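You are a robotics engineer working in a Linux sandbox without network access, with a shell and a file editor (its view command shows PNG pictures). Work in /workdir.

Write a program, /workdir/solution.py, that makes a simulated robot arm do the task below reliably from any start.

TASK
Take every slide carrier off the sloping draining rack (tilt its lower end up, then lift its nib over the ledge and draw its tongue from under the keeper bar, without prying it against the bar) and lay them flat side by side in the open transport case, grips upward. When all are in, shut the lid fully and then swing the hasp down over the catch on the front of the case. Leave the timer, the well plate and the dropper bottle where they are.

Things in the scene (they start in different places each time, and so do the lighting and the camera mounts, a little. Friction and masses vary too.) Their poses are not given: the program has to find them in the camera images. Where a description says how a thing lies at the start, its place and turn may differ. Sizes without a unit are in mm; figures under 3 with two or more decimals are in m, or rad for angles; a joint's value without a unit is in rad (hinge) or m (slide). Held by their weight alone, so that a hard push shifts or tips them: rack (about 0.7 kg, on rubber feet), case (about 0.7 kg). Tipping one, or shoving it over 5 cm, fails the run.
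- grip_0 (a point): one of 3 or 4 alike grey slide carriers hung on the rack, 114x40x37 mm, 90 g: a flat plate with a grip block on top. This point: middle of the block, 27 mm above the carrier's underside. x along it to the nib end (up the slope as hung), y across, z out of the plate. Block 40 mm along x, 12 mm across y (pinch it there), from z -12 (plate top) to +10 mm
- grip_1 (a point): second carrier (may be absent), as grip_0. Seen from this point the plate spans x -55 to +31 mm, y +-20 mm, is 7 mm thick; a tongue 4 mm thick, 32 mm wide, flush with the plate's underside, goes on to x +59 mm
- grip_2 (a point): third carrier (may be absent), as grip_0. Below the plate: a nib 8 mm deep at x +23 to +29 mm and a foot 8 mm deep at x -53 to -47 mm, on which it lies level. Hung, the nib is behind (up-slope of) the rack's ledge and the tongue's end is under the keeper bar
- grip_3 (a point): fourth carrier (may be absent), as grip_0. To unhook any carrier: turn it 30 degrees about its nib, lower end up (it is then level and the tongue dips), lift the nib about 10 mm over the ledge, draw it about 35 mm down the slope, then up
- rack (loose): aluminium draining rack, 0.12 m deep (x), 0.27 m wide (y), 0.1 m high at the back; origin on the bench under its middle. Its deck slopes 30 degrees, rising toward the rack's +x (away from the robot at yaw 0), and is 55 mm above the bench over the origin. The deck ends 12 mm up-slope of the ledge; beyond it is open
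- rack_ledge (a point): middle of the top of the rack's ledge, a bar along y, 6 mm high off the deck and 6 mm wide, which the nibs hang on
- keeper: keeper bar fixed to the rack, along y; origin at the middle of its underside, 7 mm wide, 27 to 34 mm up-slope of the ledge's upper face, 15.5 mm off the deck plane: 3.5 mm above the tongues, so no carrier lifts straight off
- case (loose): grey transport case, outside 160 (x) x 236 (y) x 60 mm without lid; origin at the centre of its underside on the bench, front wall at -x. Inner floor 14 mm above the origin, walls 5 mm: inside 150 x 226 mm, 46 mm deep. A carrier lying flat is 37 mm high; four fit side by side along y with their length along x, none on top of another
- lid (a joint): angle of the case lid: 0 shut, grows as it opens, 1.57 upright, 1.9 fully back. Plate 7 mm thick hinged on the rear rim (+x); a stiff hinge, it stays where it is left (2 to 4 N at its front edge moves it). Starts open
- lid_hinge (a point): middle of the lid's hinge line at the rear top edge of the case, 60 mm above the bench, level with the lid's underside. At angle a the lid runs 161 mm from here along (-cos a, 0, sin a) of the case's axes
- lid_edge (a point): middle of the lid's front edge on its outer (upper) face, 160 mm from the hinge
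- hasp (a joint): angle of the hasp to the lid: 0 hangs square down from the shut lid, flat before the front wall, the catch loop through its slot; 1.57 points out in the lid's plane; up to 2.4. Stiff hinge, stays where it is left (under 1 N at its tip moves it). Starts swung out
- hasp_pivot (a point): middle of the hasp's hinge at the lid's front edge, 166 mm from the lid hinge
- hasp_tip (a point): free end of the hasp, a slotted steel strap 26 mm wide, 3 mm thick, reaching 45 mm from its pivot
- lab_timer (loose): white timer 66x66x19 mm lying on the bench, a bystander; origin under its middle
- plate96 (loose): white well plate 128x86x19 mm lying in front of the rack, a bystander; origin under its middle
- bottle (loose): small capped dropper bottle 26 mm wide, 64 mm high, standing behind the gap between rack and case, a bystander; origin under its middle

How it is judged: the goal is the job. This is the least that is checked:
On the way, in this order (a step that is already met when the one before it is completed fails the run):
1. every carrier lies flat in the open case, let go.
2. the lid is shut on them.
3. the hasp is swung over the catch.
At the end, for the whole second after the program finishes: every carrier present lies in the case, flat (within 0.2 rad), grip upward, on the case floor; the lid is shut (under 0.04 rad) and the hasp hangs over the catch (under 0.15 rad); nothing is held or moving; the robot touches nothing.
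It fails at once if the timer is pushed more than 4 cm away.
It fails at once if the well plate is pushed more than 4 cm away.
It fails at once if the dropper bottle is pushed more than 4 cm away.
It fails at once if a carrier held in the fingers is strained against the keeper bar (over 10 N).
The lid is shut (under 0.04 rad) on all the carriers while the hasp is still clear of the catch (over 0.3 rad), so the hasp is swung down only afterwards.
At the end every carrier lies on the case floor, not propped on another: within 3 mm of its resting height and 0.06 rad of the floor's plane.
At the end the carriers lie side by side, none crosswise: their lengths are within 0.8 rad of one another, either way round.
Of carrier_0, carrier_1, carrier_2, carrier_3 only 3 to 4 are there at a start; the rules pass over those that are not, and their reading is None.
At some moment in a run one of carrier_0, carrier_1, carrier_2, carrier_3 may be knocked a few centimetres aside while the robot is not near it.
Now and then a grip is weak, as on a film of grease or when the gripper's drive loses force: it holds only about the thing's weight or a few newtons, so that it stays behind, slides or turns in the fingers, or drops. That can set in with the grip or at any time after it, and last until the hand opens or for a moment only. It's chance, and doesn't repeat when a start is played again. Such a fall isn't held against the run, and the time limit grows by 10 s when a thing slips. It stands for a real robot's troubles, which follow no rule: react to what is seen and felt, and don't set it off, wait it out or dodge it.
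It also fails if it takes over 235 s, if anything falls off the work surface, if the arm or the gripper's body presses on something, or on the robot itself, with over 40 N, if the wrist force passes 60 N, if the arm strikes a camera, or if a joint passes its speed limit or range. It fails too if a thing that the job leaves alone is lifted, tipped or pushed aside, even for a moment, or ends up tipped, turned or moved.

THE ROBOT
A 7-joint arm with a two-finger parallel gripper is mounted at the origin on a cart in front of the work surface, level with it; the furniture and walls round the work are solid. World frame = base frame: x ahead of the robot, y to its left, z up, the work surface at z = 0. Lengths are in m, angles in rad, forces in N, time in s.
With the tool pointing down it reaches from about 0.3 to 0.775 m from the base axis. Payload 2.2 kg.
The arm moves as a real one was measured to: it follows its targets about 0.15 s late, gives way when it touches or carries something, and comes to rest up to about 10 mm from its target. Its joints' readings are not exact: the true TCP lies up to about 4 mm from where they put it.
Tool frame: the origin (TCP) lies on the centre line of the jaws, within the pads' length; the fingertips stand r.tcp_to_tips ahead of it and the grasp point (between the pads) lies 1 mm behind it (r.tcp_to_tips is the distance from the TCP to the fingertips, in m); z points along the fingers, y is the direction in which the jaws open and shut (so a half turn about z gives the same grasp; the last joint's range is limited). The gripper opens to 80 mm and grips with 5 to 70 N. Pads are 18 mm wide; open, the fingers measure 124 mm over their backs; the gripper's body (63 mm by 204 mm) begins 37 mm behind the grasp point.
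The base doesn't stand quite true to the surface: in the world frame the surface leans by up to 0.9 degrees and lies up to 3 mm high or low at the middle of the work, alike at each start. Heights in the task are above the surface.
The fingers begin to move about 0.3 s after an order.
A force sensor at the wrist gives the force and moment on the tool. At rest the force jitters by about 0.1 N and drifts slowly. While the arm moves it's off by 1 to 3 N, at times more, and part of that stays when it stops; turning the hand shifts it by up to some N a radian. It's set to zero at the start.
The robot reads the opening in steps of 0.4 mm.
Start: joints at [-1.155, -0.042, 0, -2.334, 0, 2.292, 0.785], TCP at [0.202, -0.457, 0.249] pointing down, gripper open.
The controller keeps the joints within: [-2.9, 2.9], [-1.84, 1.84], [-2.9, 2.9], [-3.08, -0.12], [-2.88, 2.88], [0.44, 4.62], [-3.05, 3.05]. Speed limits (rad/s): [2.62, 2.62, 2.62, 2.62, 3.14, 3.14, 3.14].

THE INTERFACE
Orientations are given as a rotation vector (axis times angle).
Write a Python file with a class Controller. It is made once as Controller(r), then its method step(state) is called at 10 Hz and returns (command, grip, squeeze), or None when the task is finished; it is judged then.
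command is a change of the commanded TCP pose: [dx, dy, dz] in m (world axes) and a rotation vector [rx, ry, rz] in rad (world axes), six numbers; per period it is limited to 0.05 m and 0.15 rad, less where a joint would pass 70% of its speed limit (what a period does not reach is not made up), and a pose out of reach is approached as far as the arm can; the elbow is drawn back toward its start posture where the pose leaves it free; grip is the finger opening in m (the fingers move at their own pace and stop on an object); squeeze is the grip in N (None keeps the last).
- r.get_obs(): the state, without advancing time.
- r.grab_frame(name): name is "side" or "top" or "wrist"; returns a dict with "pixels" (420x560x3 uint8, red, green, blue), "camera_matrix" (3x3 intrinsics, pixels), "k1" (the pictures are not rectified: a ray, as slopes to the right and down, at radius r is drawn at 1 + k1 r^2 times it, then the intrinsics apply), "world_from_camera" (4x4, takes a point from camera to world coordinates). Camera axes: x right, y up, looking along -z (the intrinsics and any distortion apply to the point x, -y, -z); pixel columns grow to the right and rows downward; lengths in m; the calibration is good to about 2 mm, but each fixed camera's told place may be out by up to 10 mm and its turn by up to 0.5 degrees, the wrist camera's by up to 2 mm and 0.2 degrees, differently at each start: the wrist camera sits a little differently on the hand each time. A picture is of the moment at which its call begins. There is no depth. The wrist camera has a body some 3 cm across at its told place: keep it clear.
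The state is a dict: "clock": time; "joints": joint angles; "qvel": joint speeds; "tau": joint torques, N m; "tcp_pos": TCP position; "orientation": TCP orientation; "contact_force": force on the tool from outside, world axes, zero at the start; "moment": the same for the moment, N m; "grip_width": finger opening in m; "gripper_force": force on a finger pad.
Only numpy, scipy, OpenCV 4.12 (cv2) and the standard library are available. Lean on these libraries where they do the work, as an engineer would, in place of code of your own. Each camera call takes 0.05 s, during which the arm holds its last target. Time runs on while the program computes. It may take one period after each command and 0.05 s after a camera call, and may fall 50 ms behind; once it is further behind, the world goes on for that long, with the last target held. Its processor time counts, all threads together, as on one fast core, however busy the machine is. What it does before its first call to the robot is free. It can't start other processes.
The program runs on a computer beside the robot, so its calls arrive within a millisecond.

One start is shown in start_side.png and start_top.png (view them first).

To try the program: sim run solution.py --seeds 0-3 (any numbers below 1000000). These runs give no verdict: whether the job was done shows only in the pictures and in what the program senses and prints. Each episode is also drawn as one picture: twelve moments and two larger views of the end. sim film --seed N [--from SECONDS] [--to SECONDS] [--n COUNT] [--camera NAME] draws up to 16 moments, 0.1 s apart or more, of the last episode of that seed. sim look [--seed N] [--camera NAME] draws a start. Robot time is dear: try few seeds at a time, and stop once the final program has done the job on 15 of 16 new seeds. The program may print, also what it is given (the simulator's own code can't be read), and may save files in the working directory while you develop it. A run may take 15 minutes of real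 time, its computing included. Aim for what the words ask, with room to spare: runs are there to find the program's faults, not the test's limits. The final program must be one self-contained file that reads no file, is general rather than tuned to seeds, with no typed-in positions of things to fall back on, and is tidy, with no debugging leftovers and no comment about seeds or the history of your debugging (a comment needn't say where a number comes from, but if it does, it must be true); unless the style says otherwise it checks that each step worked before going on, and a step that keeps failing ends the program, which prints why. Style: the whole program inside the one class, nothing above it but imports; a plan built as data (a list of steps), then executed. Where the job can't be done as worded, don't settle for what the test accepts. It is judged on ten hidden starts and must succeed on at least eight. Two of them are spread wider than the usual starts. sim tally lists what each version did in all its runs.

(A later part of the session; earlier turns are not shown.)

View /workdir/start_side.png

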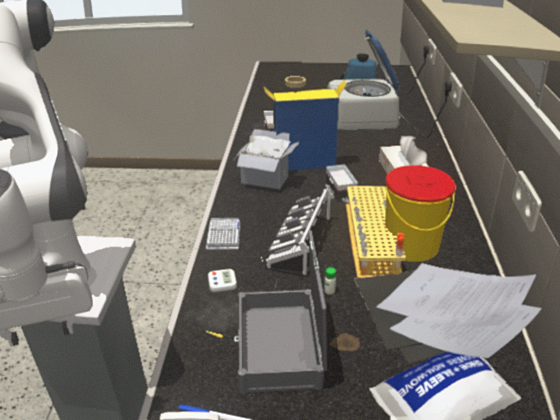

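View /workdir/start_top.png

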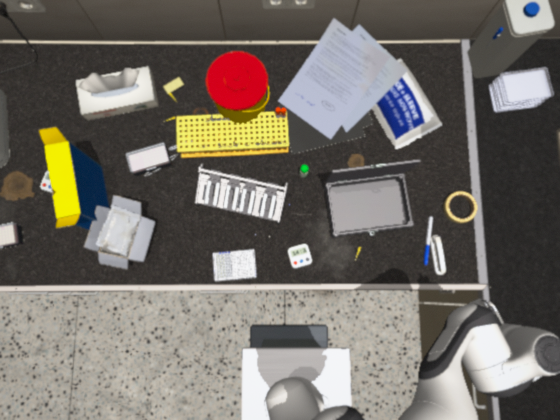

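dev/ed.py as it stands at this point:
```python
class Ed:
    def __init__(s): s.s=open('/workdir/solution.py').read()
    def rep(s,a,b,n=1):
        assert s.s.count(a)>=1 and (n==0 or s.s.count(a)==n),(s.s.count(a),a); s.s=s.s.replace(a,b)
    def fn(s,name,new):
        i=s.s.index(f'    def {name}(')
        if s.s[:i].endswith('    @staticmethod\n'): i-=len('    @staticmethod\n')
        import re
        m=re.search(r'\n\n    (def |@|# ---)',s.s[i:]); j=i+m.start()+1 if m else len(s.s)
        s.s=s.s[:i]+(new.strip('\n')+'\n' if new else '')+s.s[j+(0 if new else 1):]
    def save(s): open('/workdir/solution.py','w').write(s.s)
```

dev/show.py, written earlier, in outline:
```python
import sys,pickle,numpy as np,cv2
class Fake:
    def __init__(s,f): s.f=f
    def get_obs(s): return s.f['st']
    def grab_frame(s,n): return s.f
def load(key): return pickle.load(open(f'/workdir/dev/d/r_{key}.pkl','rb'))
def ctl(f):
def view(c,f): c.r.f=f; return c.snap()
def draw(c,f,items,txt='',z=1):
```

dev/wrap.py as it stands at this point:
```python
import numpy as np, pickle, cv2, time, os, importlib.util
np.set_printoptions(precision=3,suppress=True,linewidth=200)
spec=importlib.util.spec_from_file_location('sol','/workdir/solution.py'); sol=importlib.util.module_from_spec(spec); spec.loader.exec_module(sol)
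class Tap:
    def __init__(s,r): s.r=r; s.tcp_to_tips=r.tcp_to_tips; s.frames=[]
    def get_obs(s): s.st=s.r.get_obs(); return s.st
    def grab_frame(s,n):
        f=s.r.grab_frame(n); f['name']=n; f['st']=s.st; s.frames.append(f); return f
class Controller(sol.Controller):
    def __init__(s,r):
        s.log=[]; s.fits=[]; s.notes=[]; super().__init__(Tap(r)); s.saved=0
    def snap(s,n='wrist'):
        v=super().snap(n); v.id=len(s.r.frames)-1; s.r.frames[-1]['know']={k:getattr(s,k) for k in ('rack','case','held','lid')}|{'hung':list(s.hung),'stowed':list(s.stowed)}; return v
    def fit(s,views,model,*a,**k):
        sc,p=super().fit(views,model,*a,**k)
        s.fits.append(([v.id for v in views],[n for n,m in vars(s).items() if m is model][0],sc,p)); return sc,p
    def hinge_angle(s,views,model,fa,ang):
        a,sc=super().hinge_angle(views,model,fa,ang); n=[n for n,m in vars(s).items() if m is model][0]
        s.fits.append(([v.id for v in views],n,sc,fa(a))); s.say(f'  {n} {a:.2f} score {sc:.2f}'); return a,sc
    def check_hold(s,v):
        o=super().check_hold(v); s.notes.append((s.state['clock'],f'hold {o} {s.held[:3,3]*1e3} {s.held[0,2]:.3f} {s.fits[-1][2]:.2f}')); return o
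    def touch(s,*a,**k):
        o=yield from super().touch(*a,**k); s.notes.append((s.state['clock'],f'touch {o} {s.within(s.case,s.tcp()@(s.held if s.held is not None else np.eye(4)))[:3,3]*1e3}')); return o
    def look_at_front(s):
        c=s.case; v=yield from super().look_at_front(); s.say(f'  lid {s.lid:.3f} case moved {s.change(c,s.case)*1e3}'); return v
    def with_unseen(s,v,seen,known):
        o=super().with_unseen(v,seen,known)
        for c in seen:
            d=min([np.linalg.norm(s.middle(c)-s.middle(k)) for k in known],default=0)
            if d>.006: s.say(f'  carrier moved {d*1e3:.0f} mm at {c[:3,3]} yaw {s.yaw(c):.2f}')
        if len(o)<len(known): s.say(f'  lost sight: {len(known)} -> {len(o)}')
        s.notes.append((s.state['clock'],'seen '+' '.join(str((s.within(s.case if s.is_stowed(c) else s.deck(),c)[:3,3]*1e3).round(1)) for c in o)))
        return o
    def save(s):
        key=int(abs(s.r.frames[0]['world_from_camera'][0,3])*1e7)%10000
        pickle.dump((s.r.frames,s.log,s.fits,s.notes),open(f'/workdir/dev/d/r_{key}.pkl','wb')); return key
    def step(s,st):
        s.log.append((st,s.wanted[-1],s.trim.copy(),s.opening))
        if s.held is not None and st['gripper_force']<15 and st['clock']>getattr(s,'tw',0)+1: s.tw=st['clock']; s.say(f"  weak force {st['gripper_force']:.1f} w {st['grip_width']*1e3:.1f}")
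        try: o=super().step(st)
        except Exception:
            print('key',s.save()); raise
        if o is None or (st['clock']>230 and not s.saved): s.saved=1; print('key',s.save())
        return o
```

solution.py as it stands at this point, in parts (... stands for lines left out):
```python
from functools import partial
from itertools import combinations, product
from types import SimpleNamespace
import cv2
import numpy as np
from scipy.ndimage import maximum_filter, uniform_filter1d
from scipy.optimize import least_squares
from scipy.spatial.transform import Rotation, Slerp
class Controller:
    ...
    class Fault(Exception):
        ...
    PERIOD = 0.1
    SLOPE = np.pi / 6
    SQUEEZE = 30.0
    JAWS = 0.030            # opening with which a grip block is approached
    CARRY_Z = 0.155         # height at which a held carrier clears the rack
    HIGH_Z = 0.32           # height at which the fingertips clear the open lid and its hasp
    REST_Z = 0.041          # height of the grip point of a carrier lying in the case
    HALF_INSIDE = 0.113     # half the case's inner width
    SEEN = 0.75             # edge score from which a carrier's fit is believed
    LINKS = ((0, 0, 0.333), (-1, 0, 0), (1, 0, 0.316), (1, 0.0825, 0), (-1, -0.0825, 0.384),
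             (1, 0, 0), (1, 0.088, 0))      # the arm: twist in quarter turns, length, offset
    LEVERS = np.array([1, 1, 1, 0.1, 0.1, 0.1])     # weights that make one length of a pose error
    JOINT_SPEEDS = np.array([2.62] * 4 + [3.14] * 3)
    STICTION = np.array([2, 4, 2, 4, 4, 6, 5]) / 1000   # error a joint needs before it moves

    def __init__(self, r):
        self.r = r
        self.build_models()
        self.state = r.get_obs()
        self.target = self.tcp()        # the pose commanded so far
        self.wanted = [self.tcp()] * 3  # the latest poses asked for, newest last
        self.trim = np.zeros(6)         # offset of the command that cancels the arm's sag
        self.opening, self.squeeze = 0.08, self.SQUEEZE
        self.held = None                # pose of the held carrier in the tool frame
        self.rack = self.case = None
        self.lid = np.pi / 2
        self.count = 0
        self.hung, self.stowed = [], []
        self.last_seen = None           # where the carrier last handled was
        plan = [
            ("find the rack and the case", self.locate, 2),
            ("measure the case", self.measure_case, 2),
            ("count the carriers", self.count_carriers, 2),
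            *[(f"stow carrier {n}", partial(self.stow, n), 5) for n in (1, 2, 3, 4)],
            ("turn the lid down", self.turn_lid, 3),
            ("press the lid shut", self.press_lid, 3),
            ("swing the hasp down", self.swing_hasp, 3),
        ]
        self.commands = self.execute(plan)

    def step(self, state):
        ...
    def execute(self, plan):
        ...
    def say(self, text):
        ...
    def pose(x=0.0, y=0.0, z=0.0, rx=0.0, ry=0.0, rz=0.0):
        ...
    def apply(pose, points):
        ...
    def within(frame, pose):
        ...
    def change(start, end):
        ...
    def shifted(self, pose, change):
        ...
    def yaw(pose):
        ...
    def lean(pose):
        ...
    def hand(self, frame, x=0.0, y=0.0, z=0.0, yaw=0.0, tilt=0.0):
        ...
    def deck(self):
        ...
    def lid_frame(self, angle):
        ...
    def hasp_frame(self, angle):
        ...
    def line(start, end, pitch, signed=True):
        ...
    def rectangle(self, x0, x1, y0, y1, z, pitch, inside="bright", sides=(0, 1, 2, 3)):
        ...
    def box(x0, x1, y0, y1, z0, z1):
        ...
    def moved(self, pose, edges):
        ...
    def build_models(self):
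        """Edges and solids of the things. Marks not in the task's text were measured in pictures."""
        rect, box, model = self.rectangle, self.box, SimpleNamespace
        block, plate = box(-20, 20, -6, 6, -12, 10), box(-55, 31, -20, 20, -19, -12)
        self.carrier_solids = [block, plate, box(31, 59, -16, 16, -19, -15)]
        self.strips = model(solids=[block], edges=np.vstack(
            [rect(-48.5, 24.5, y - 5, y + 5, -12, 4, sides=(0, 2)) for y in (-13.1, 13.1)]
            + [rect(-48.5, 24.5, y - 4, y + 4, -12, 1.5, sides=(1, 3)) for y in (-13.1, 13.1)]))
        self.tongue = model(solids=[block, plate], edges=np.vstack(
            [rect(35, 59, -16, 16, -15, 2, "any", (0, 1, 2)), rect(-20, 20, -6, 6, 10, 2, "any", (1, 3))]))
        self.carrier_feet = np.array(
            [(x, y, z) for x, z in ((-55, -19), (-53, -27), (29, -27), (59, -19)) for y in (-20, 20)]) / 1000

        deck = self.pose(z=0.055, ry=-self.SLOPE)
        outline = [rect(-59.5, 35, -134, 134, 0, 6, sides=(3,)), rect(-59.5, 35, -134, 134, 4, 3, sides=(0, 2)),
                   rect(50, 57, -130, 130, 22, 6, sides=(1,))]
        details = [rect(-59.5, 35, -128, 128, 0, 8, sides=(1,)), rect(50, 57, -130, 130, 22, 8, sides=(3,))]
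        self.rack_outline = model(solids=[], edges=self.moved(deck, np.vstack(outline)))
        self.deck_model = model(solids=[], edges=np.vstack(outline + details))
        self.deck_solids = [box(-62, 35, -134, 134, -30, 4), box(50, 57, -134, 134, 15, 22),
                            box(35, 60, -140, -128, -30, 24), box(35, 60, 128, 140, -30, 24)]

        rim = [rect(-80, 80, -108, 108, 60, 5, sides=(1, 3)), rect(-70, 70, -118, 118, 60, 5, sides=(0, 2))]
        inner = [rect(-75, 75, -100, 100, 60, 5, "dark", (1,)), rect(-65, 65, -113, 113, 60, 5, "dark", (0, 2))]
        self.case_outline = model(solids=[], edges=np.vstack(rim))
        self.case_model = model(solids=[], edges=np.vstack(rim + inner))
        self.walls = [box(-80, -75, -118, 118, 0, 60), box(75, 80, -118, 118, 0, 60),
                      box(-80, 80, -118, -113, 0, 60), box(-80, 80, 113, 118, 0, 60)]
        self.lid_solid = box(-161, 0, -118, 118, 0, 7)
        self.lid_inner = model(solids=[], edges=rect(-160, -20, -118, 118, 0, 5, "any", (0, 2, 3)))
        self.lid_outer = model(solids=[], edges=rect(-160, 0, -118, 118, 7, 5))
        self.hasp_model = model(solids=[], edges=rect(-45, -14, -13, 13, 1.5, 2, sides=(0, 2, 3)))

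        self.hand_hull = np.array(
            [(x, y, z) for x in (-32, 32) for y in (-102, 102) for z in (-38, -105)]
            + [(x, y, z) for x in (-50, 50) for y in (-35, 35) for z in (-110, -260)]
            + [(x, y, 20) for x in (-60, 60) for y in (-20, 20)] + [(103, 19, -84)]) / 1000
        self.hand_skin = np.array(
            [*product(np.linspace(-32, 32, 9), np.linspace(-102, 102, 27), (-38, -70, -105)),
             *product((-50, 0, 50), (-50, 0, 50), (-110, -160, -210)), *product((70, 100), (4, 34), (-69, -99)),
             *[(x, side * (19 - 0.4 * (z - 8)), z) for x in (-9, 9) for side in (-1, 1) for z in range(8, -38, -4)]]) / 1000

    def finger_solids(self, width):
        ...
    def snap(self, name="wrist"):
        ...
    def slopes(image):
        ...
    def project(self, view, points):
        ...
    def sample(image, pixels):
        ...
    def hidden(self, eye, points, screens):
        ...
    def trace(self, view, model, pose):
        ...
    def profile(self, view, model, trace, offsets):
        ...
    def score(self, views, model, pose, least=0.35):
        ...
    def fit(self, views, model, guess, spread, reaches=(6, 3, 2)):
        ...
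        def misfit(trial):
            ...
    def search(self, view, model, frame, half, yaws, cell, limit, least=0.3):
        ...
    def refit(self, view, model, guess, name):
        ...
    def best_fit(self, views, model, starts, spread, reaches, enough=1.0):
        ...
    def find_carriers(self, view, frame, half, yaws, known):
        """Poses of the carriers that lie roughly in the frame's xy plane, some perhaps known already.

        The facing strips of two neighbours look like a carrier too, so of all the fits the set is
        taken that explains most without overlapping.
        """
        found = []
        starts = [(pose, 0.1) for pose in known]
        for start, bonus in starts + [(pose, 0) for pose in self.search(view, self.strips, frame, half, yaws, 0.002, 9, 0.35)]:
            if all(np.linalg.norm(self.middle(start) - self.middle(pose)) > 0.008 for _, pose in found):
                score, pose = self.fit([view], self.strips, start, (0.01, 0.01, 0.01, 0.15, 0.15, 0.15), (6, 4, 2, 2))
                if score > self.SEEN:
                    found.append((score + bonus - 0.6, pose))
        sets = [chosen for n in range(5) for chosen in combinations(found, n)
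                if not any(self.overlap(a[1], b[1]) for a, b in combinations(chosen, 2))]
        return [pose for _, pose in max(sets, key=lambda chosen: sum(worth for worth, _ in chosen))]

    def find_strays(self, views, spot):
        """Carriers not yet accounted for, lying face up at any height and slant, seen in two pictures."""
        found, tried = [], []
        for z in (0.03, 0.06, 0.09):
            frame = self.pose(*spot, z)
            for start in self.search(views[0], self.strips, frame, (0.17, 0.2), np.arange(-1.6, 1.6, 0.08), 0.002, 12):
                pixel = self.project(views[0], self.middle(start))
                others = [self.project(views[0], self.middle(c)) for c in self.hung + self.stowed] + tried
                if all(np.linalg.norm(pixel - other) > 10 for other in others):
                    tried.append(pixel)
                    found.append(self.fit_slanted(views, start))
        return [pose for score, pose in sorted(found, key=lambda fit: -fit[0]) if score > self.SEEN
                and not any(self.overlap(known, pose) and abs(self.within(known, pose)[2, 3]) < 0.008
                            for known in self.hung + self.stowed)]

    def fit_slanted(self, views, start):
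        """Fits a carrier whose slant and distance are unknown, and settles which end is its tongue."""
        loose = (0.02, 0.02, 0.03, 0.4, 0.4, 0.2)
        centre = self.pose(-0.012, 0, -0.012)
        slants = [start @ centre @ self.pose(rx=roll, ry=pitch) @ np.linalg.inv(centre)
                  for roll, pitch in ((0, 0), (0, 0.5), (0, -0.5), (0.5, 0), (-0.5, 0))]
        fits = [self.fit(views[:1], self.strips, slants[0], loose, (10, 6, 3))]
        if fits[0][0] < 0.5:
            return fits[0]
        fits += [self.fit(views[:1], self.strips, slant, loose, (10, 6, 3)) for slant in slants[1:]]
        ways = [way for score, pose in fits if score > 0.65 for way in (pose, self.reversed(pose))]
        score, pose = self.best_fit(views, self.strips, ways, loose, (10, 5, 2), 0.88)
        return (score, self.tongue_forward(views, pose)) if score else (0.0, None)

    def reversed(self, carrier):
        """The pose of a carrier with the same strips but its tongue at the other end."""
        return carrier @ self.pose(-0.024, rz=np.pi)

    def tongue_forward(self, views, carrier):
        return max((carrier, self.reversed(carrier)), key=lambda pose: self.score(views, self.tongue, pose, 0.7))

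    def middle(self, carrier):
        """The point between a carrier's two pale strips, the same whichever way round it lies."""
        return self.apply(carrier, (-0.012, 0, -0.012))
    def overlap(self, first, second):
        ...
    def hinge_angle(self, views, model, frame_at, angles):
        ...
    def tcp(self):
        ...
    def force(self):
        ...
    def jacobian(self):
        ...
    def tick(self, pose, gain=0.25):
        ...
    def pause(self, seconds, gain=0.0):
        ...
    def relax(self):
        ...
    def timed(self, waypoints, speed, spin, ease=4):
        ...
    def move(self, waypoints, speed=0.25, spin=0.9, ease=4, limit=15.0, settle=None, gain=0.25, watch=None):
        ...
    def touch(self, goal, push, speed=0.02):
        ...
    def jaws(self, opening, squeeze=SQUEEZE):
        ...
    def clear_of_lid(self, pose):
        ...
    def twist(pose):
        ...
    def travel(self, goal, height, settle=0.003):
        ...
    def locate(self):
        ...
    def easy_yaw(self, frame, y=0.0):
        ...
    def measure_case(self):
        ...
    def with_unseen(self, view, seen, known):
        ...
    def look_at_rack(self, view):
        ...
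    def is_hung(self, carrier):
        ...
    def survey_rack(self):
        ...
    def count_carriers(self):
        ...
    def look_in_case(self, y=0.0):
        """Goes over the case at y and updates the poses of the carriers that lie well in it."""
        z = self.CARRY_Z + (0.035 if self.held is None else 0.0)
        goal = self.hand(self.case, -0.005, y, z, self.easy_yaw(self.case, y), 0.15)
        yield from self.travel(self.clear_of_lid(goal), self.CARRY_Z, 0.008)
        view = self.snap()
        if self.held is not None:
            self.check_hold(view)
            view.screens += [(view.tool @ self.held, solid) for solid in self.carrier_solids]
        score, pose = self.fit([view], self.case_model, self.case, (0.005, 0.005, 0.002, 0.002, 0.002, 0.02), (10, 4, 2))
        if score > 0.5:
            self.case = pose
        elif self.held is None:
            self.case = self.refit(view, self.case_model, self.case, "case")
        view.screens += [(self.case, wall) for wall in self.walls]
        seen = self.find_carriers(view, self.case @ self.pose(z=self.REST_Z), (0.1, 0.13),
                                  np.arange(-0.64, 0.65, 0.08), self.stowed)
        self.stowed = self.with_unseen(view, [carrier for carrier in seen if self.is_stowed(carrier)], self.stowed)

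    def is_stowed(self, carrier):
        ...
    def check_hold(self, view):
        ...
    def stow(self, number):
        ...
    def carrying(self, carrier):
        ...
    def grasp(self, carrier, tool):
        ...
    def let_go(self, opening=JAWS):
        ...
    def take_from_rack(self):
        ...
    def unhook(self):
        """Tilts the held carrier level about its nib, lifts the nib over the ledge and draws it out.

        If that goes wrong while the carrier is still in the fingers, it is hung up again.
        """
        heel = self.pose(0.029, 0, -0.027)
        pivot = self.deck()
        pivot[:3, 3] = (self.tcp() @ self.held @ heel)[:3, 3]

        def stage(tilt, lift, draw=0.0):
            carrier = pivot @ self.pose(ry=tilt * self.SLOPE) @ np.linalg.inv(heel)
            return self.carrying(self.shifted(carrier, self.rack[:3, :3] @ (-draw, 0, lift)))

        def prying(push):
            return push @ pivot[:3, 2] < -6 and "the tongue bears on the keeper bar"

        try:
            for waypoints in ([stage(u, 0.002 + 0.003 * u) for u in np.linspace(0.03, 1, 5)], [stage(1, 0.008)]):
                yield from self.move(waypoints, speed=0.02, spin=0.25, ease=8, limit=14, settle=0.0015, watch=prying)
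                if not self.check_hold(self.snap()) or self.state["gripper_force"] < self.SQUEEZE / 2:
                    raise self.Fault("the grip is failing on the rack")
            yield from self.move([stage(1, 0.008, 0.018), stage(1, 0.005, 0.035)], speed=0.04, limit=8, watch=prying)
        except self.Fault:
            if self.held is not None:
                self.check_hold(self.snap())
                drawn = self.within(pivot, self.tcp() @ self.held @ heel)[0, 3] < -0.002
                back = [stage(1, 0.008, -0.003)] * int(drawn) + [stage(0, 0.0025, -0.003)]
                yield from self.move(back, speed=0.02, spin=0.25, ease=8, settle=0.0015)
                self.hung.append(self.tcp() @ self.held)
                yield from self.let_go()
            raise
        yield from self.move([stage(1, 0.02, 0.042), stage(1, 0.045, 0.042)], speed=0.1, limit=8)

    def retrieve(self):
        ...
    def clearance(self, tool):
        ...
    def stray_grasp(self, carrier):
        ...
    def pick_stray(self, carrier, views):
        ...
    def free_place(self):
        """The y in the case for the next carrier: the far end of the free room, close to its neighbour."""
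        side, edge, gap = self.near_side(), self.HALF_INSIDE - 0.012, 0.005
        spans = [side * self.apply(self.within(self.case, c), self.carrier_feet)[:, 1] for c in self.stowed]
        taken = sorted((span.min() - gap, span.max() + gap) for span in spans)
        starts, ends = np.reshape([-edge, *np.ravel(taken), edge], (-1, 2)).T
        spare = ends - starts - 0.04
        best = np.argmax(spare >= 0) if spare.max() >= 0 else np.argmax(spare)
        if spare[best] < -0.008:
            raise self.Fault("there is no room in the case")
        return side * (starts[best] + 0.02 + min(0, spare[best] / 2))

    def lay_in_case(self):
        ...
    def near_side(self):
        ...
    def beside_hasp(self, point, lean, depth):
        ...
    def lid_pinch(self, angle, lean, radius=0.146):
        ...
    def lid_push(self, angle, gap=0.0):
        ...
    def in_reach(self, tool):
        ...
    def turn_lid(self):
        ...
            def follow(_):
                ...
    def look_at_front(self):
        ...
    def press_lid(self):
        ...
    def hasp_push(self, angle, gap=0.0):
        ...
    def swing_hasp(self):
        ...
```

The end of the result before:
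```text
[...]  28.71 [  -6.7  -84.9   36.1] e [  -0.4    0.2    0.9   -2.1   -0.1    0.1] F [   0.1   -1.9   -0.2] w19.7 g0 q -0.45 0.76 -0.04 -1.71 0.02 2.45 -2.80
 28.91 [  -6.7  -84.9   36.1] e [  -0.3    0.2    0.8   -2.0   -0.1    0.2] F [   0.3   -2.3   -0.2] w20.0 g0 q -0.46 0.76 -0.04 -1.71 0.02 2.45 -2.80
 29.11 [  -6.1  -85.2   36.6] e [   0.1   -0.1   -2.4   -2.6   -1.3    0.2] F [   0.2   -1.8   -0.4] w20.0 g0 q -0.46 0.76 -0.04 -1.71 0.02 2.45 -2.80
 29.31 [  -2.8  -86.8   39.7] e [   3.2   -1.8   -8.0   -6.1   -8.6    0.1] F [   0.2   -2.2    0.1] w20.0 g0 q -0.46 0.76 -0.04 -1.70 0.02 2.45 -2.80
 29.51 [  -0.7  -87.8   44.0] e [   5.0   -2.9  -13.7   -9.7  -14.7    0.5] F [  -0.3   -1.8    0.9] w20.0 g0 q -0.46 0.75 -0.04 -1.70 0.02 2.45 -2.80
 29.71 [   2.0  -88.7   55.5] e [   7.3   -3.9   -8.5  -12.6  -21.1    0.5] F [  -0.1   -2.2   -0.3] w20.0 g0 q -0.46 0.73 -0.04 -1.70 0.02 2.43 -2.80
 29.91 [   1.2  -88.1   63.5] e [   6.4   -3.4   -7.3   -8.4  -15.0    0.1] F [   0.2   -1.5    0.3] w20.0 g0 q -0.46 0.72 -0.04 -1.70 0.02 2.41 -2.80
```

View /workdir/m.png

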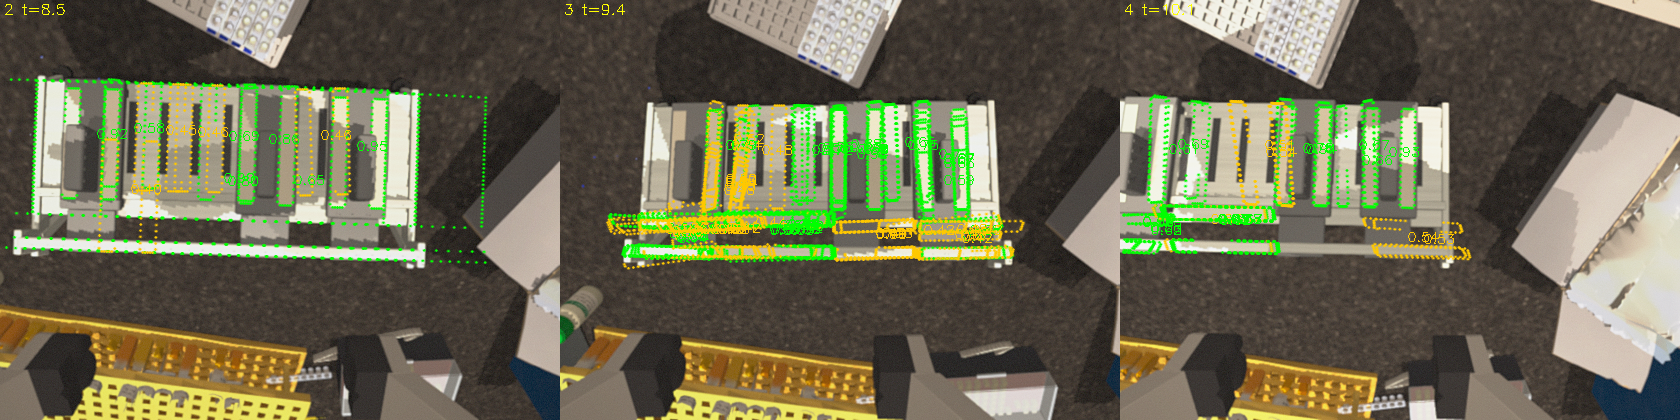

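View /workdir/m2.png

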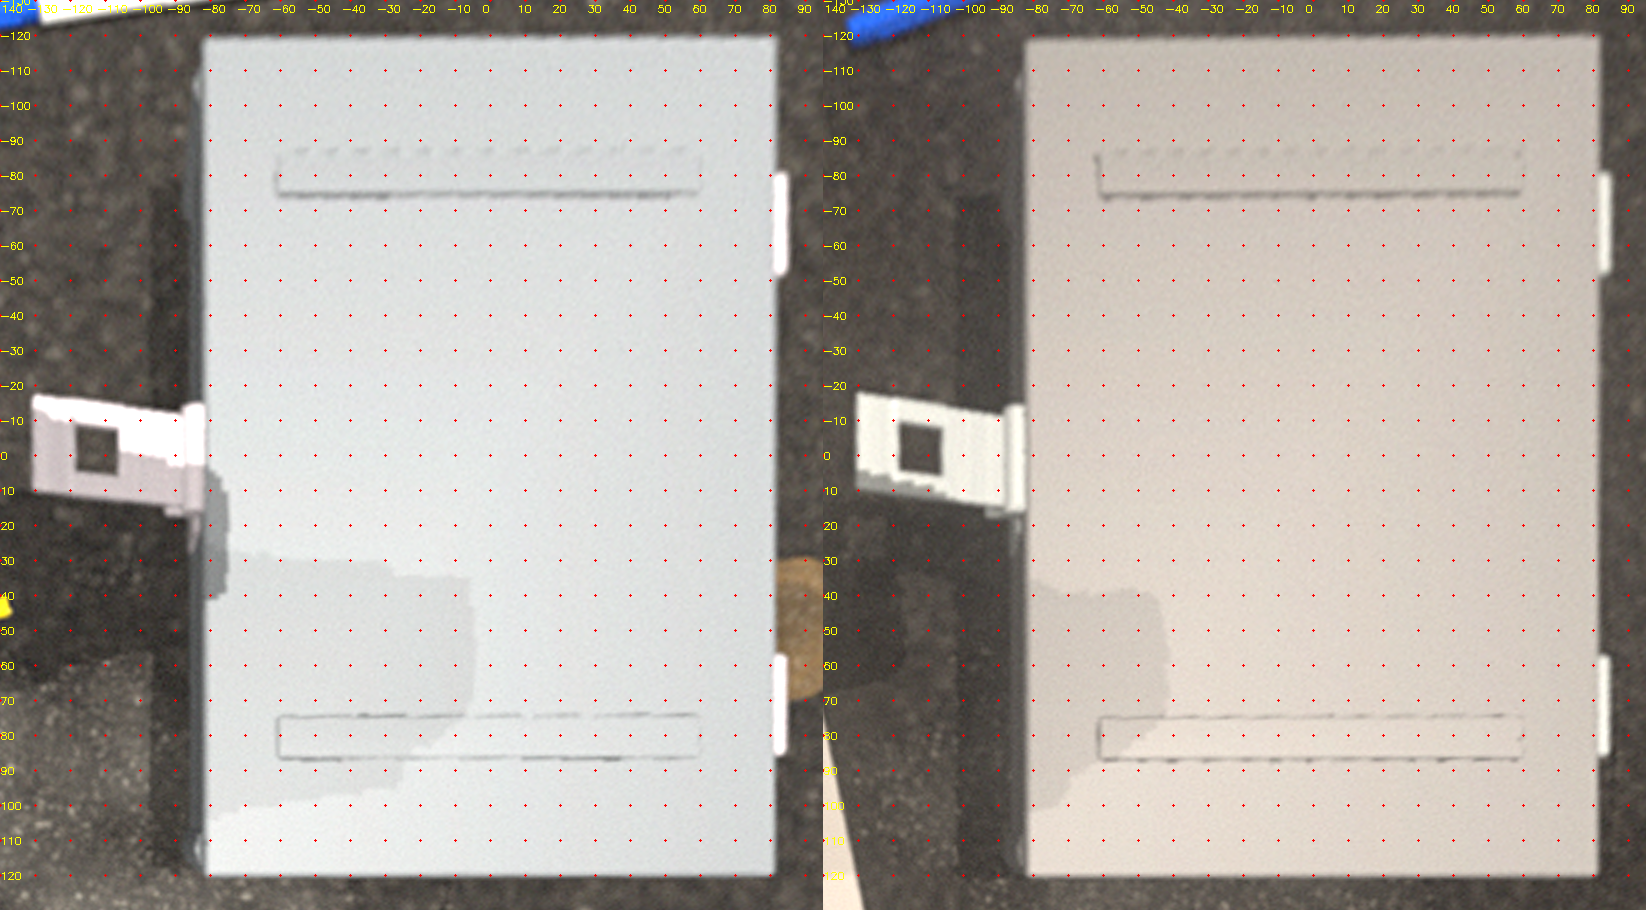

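```bash
cd /workdir/dev; python3 - <<'E'
from ed import Ed
e=Ed()
e.rep('rect(-160, -20, -118, 118, 0, 5, "any", (0, 2, 3))','rect(-162, -20, -120, 120, 0, 4, "any", (0, 2, 3))')
e.rep("rect(-160, 0, -118, 118, 7, 5)","rect(-162, 2, -120, 120, 7, 5)"); e.rep("box(-161, 0, -118, 118, 0, 7)","box(-162, 2, -120, 120, 0, 7)")
e.rep("y + 4, -12, 1.5,","y + 4, -12, 0.8,"); e.rep("SEEN = 0.75 ","SEEN = 0.78 ")
e.rep("self.hung, self.stowed = [], []\n","self.hung, self.inside = [], []  # poses of the carriers on the rack and in the case\n        self.hook = None                # deck axes at the nib of the held carrier, as it hung\n")
e.rep('''                score, pose = self.fit([view], self.strips, start, (0.01, 0.01, 0.01, 0.15, 0.15, 0.15), (6, 4, 2, 2))
''','''                score, pose = self.fit([view], self.strips, start, spread, reaches)
                if 0.5 < score < 0.9:
                    along = [start @ self.pose(x) for x in (0.008, -0.008)]
                    score, pose = self.best_fit([view], self.strips, [pose] + along, spread, reaches, 0.9)
''')
e.rep("        found = []\n        starts = [(pose, 0.1)","        found, spread, reaches = [], (0.01, 0.01, 0.01, 0.15, 0.15, 0.15), (6, 3, 2)\n        starts = [(pose, 0.05)")
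e.rep("score + bonus - 0.6","score + bonus - 0.7")
e.rep("self.hung + self.stowed","self.hung + self.inside",3)
e.fn('tongue_forward','''
    def tongue_forward(self, views, carrier, margin=0.0):
        """The carrier's pose, reversed if the pictures favour that by more than the margin."""
        other = self.reversed(carrier)
        gain = self.score(views, self.tongue, other, 0.7) - self.score(views, self.tongue, carrier, 0.7)
        return other if gain > margin else carrier
''')
e.rep('''that lie well in it."""''','''in it."""')
e.rep('''                                  np.arange(-0.64, 0.65, 0.08), self.stowed)
        self.stowed = self.with_unseen(view, [carrier for carrier in seen if self.is_stowed(carrier)], self.stowed)
''','''                                  np.arange(-1.6, 1.6, 0.08), self.inside)
        self.inside = self.with_unseen(view, seen, self.inside)
''')
e.rep('''    def check_hold(''','''    def stowed(self):
        return sum(map(self.is_stowed, self.inside))

    def check_hold(''')
e.fn('stow','''
    def stow(self, number):
        """Brings the number of carriers lying well in the case up to the given one, if there are so many."""
        if number > self.count:
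            yield from self.survey_rack()
            self.count += len(self.hung)
        while self.stowed() < min(number, self.count):
            if self.held is None:
                yield from self.pick_next()
            expected = self.stowed() + (self.held is not None)
            if self.held is not None:
                yield from self.lay_in_case()
            yield from self.look_in_case()
            if self.stowed() < expected:
                raise self.Fault(f"only {self.stowed()} carriers lie well in the case")

    def pick_next(self):
        """Picks a carrier that has gone missing, lies badly or is in the way; failing those, a hung one."""
        if len(self.hung) + len(self.inside) < self.count:
            yield from self.retrieve()
        elif self.stowed() < len(self.inside) or len(self.places(self.inside)) < len(self.hung):
            worst = max(range(len(self.inside)), key=lambda i: (
                not self.is_stowed(self.inside[i]), len(self.places(self.inside[:i] + self.inside[i + 1:])),
                abs(self.within(self.case, self.inside[i])[1, 0])))
            yield from self.pick_stray(self.inside.pop(worst), [])
        else:
            yield from self.take_from_rack()
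''')
e.fn('unhook','''
    def stage(self, tilt, lift, draw=0.0):
        """Tool pose for the held carrier off its hook: turned about its nib (1 is level), lifted, drawn out."""
        carrier = self.hook @ self.pose(ry=tilt * self.SLOPE) @ self.pose(*-self.HEEL)
        return self.carrying(self.shifted(carrier, self.rack[:3, :3] @ (-draw, 0, lift)))

    def prying(self, push):
        return push @ self.hook[:3, 2] < -6 and "the tongue bears on the keeper bar"

    def unhook(self):
        """Tilts the held carrier level about its nib, lifts the nib over the ledge and draws it out."""
        self.hook, stage = self.deck(), self.stage
        self.hook[:3, 3] = self.apply(self.tcp() @ self.held, self.HEEL)
        try:
            for waypoints in ([stage(u, 0.002 + 0.003 * u) for u in np.linspace(0.03, 1, 5)], [stage(1, 0.008)]):
                yield from self.move(waypoints, speed=0.02, spin=0.25, ease=8, limit=14, settle=0.0015, watch=self.prying)
                if not self.check_hold(self.snap()) or self.state["gripper_force"] < self.SQUEEZE / 3:
                    raise self.Fault("the grip is failing on the rack")
            yield from self.move([stage(1, 0.008, 0.018), stage(1, 0.005, 0.035)], speed=0.04, limit=8, watch=self.prying)
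        except self.Fault:
            if self.held is not None:
                yield from self.hang_up()
            raise
        yield from self.move([stage(1, 0.02, 0.042), stage(1, 0.045, 0.042)], speed=0.1, limit=8)

    def hang_up(self):
        """Puts the held carrier back on the rack, its nib safely behind the ledge, and lets go."""
        self.check_hold(self.snap())
        drawn = -self.within(self.hook, self.tcp() @ self.held @ self.pose(*self.HEEL))[0, 3]
        if drawn > 0.06:
            yield from self.travel(self.stage(1, 0.045, 0.042), self.CARRY_Z)
            yield from self.move([self.stage(1, 0.008, 0.035)], speed=0.06, limit=8, settle=0.0015)
        if drawn > 0.002:
            yield from self.move([self.stage(1, 0.008, -0.003)], speed=0.03, limit=8, settle=0.0015)
        yield from self.move([self.stage(0, 0.0025, -0.003)], speed=0.02, spin=0.25, ease=8, settle=0.0015, watch=self.prying)
        self.hung.append(self.tcp() @ self.held)
        yield from self.let_go()
''')
e.rep("drawn = -self.within(self.hook, self.tcp() @ self.held @ self.pose(*self.HEEL))[0, 3]\n        if drawn > 0.06:","nib = self.within(self.hook, self.tcp() @ self.held @ self.pose(*self.HEEL))[:3, 3]\n        away = np.linalg.norm(nib) > 0.06\n        if away:")
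e.rep("if drawn > 0.002:","if away or nib[0] < -0.002:")
e.rep("force < self.SQUEEZE / 2:","force < self.SQUEEZE / 3:")
e.rep("    SEEN =","    HEEL = np.array([0.029, 0, -0.027])     # edge of a carrier's nib about which it is tilted\n    SEEN =")
e.rep("                    self.stowed.append(carrier)","                    self.inside.append(carrier)")
e.rep("        self.opening, self.last_seen = 0.024, carrier\n","        self.opening, self.last_seen, self.hook = 0.024, carrier, None\n")
e.rep("self.tongue_forward(views + [view], closer)","self.tongue_forward(views + [view], closer, 0.0 if views else 0.15)")
e.fn('free_place','''
    def places(self, carriers):
        """The values of y where more carriers fit beside those given, packed from the case's far side."""
        side, edge, gap = self.near_side(), self.HALF_INSIDE - 0.012, 0.005
        spans = [side * self.apply(self.within(self.case, c), self.carrier_feet)[:, 1] for c in carriers]
        taken = sorted((span.min() - gap, span.max() + gap) for span in spans)
        free = np.reshape([-edge, *np.ravel(taken), edge], (-1, 2))
        return [side * min(y, end - 0.019) for start, end in free for y in np.arange(start + 0.02, end - 0.017, 0.04 + gap)]
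''')
e.rep('''        yield from self.look_in_case(self.free_place())
        y = self.free_place()
''','''        yield from self.look_in_case(*self.places(self.inside)[:1])
        if not self.places(self.inside):
            if self.hook is not None:
                yield from self.hang_up()
            raise self.Fault("there is no room in the case")
        y = self.places(self.inside)[0]
''')
e.rep("        self.stowed.append(self.last_seen)","        self.inside.append(self.last_seen)")
e.rep("self.HIGH_Z, self.easy_yaw(self.case), 0.12)","self.HIGH_Z, self.easy_yaw(self.case), 0.18)")
e.rep('''        if score < 0.4:
            raise self.Fault("the open''','''        if score < 0.3:
            raise self.Fault("the open''')
e.save()
s=open('wrap.py').read().replace("'stowed':list(s.stowed)","'inside':list(s.inside)"); open('wrap.py','w').write(s)
E
grep -n "stowed" ../solution.py
cat > drop.py <<'E'
import numpy as np, importlib.util
spec=importlib.util.spec_from_file_location('w','/workdir/dev/wrap.py'); w=importlib.util.module_from_spec(spec); spec.loader.exec_module(w)
class Controller(w.Controller):
    """Drops chosen carriers on purpose, to exercise the recovery."""
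    t0=None; n=0; until=-1; rng=None
    def turn_lid(s): raise SystemExit_()
    def stage(s,tilt,lift,draw=0):
        if draw==.018:
            if s.rng is None: s.rng=np.random.default_rng(int(abs(s.r.frames[0]['world_from_camera'][0,3])*1e7))
            s.n+=1
            if s.n<=4: s.t0=s.state['clock']+s.rng.uniform(.3,4.6); s.td=s.state['clock']
        return super().stage(tilt,lift,draw)
    def find_strays(s,v,spot):
        o=super().find_strays(v,spot); s.say(f'  strays at {spot}: '+' | '.join(f'{c[:3,3]} yaw {s.yaw(c):.2f} lean {s.lean(c):.2f} sc {s.score(v,s.strips,c):.2f} tg {s.score(v,s.tongue,c,.7):.2f}/{s.score(v,s.tongue,s.reversed(c),.7):.2f}' for c in o)); return o
    def step(s,st):
        try: o=super().step(st)
        except SystemExit_: return None
        if s.t0 and st['clock']>s.t0: s.t0=None; s.until=st['clock']+.35; s.say(f"  DROP {st['clock']-s.td:.1f} s after draw")
        if o and st['clock']<s.until: o=(o[0],.016,o[2])
        return o
class SystemExit_(Exception): pass
E
cat > t_all.py <<'E'
from show import *
import glob,time
for k in (7373,7234,6015,9057):
    fr,log,fits,notes=load(k); f=fr[2]; c=ctl(f); c.rack=fr[3]['know']['rack']; c.hung=[]; t=time.process_time(); v=view(c,f); n=c.look_at_rack(v)
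    print(k,n,[round(float(c.score([v],c.strips,h)),2) for h in c.hung],time.process_time()-t)
    f=fr[1]; c=ctl(f); v=view(c,f); c.case=c.refit(v,c.case_model,c.case,''); print(c.hinge_angle([v],c.lid_inner,lambda a:c.case@c.lid_frame(a),np.arange(.7,2,.01)))
    f=fr[-3]; c=ctl(f); v=view(c,f); v.screens+=[(c.case,w) for w in c.walls];t=time.process_time()
    print([round(float(c.score([v],c.strips,h)),2) for h in c.find_carriers(v,c.case@c.pose(z=.041),(.1,.13),np.arange(-1.6,1.6,.08),[])],time.process_time()-t)
    f=fr[-2]; c=ctl(f); v=view(c,f); L=c.case@c.lid_frame(0); p=c.refit(v,c.lid_outer,L,''); print(c.score([v],c.lid_outer,p),c.change(L,p)*1e3)
    for f in fr:
        if f['know']['held'] is not None:
            c=ctl(f); v=view(c,f); print(int(c.check_hold(v)),round(float(c.score([v],c.strips,v.tool@c.held)),2),end=' ')
    print()
E
python3 t_all.py
```

```text
50:        self.hung, self.stowed = [], []
372:                others = [self.project(views[0], self.middle(c)) for c in self.hung + self.stowed] + tried
378:                            for known in self.hung + self.stowed)]
610:                                  np.arange(-0.64, 0.65, 0.08), self.stowed)
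611:        self.stowed = self.with_unseen(view, [carrier for carrier in seen if self.is_stowed(carrier)], self.stowed)
613:    def is_stowed(self, carrier):
634:        while len(self.stowed) < min(number, self.count):
635:            before = len(self.stowed)
637:                missing = len(self.hung) + len(self.stowed) < self.count
642:            if len(self.stowed) <= before:
643:                raise self.Fault(f"{len(self.stowed)} carriers lie well in the case")
733:                elif not self.is_stowed(carrier):
736:                    self.stowed.append(carrier)
744:                  + [(c, self.carrier_solids[0]) for c in self.hung + self.stowed])
779:        spans = [side * self.apply(self.within(self.case, c), self.carrier_feet)[:, 1] for c in self.stowed]
806:        self.stowed.append(self.last_seen)
7373 3 [0.96, 0.95, 0.95] 0.259288164
(np.float64(1.4700000000000006), np.float64(0.5922827290149967))
[0.95, 0.91, 0.95] 0.33067340300000025
0.791832584820622 [-2.206  6.146  5.113  6.76  -4.079 38.58 ]
1 0.92 1 0.93 1 0.93 1 0.93 1 0.92 1 0.92 1 0.92 1 0.93 1 0.94 1 0.94 1 0.94 1 0.94 
7234 3 [0.96, 0.96, 0.97] 0.15752362600000014
(np.float64(1.5800000000000007), np.float64(0.475433942001293))
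[0.96, 0.92, 0.94] 0.27577358399999996
0.7884931400828992 [-3.837  5.689  5.078  5.973 -2.632 45.663]
1 0.93 1 0.93 1 0.93 1 0.94 1 0.95 1 0.95 1 0.93 1 0.92 1 0.95 1 0.95 1 0.95 1 0.94 
6015 3 [0.95, 0.92] 0.16694254200000014
(np.float64(1.5600000000000007), np.float64(0.74197344025709))
[0.95, 0.95, 0.93] 0.2671874910000005
0.7869632583570564 [-2.735  6.187  5.384  5.025 -4.241 33.232]
1 0.92 1 0.91 1 0.91 1 0.91 1 0.93 1 0.91 1 0.93 1 0.93 1 0.91 1 0.88 1 0.88 1 0.91 
9057 4 [0.93, 0.94, 0.91, 0.92] 0.15355879699999964
(np.float64(1.6100000000000008), np.float64(0.6195969786707323))
[0.91, 0.92, 0.92, 0.95] 0.25754583600000025
0.8193131292230058 [ 0.741  5.512  5.458 10.273 -4.173 58.022]
1 0.9 1 0.9 1 0.9 1 0.91 1 0.91 1 0.92 1 0.92 1 0.92 1 0.9 1 0.91 1 0.91 1 0.91 1 0.88 1 0.92 1 0.92 1 0.92 
  File "<stdin>", line 26
    ''','''                                  np.arange(-1.6, 1.6, 0.08), self.inside)
                                                                                    ^
SyntaxError: unmatched ')'
```

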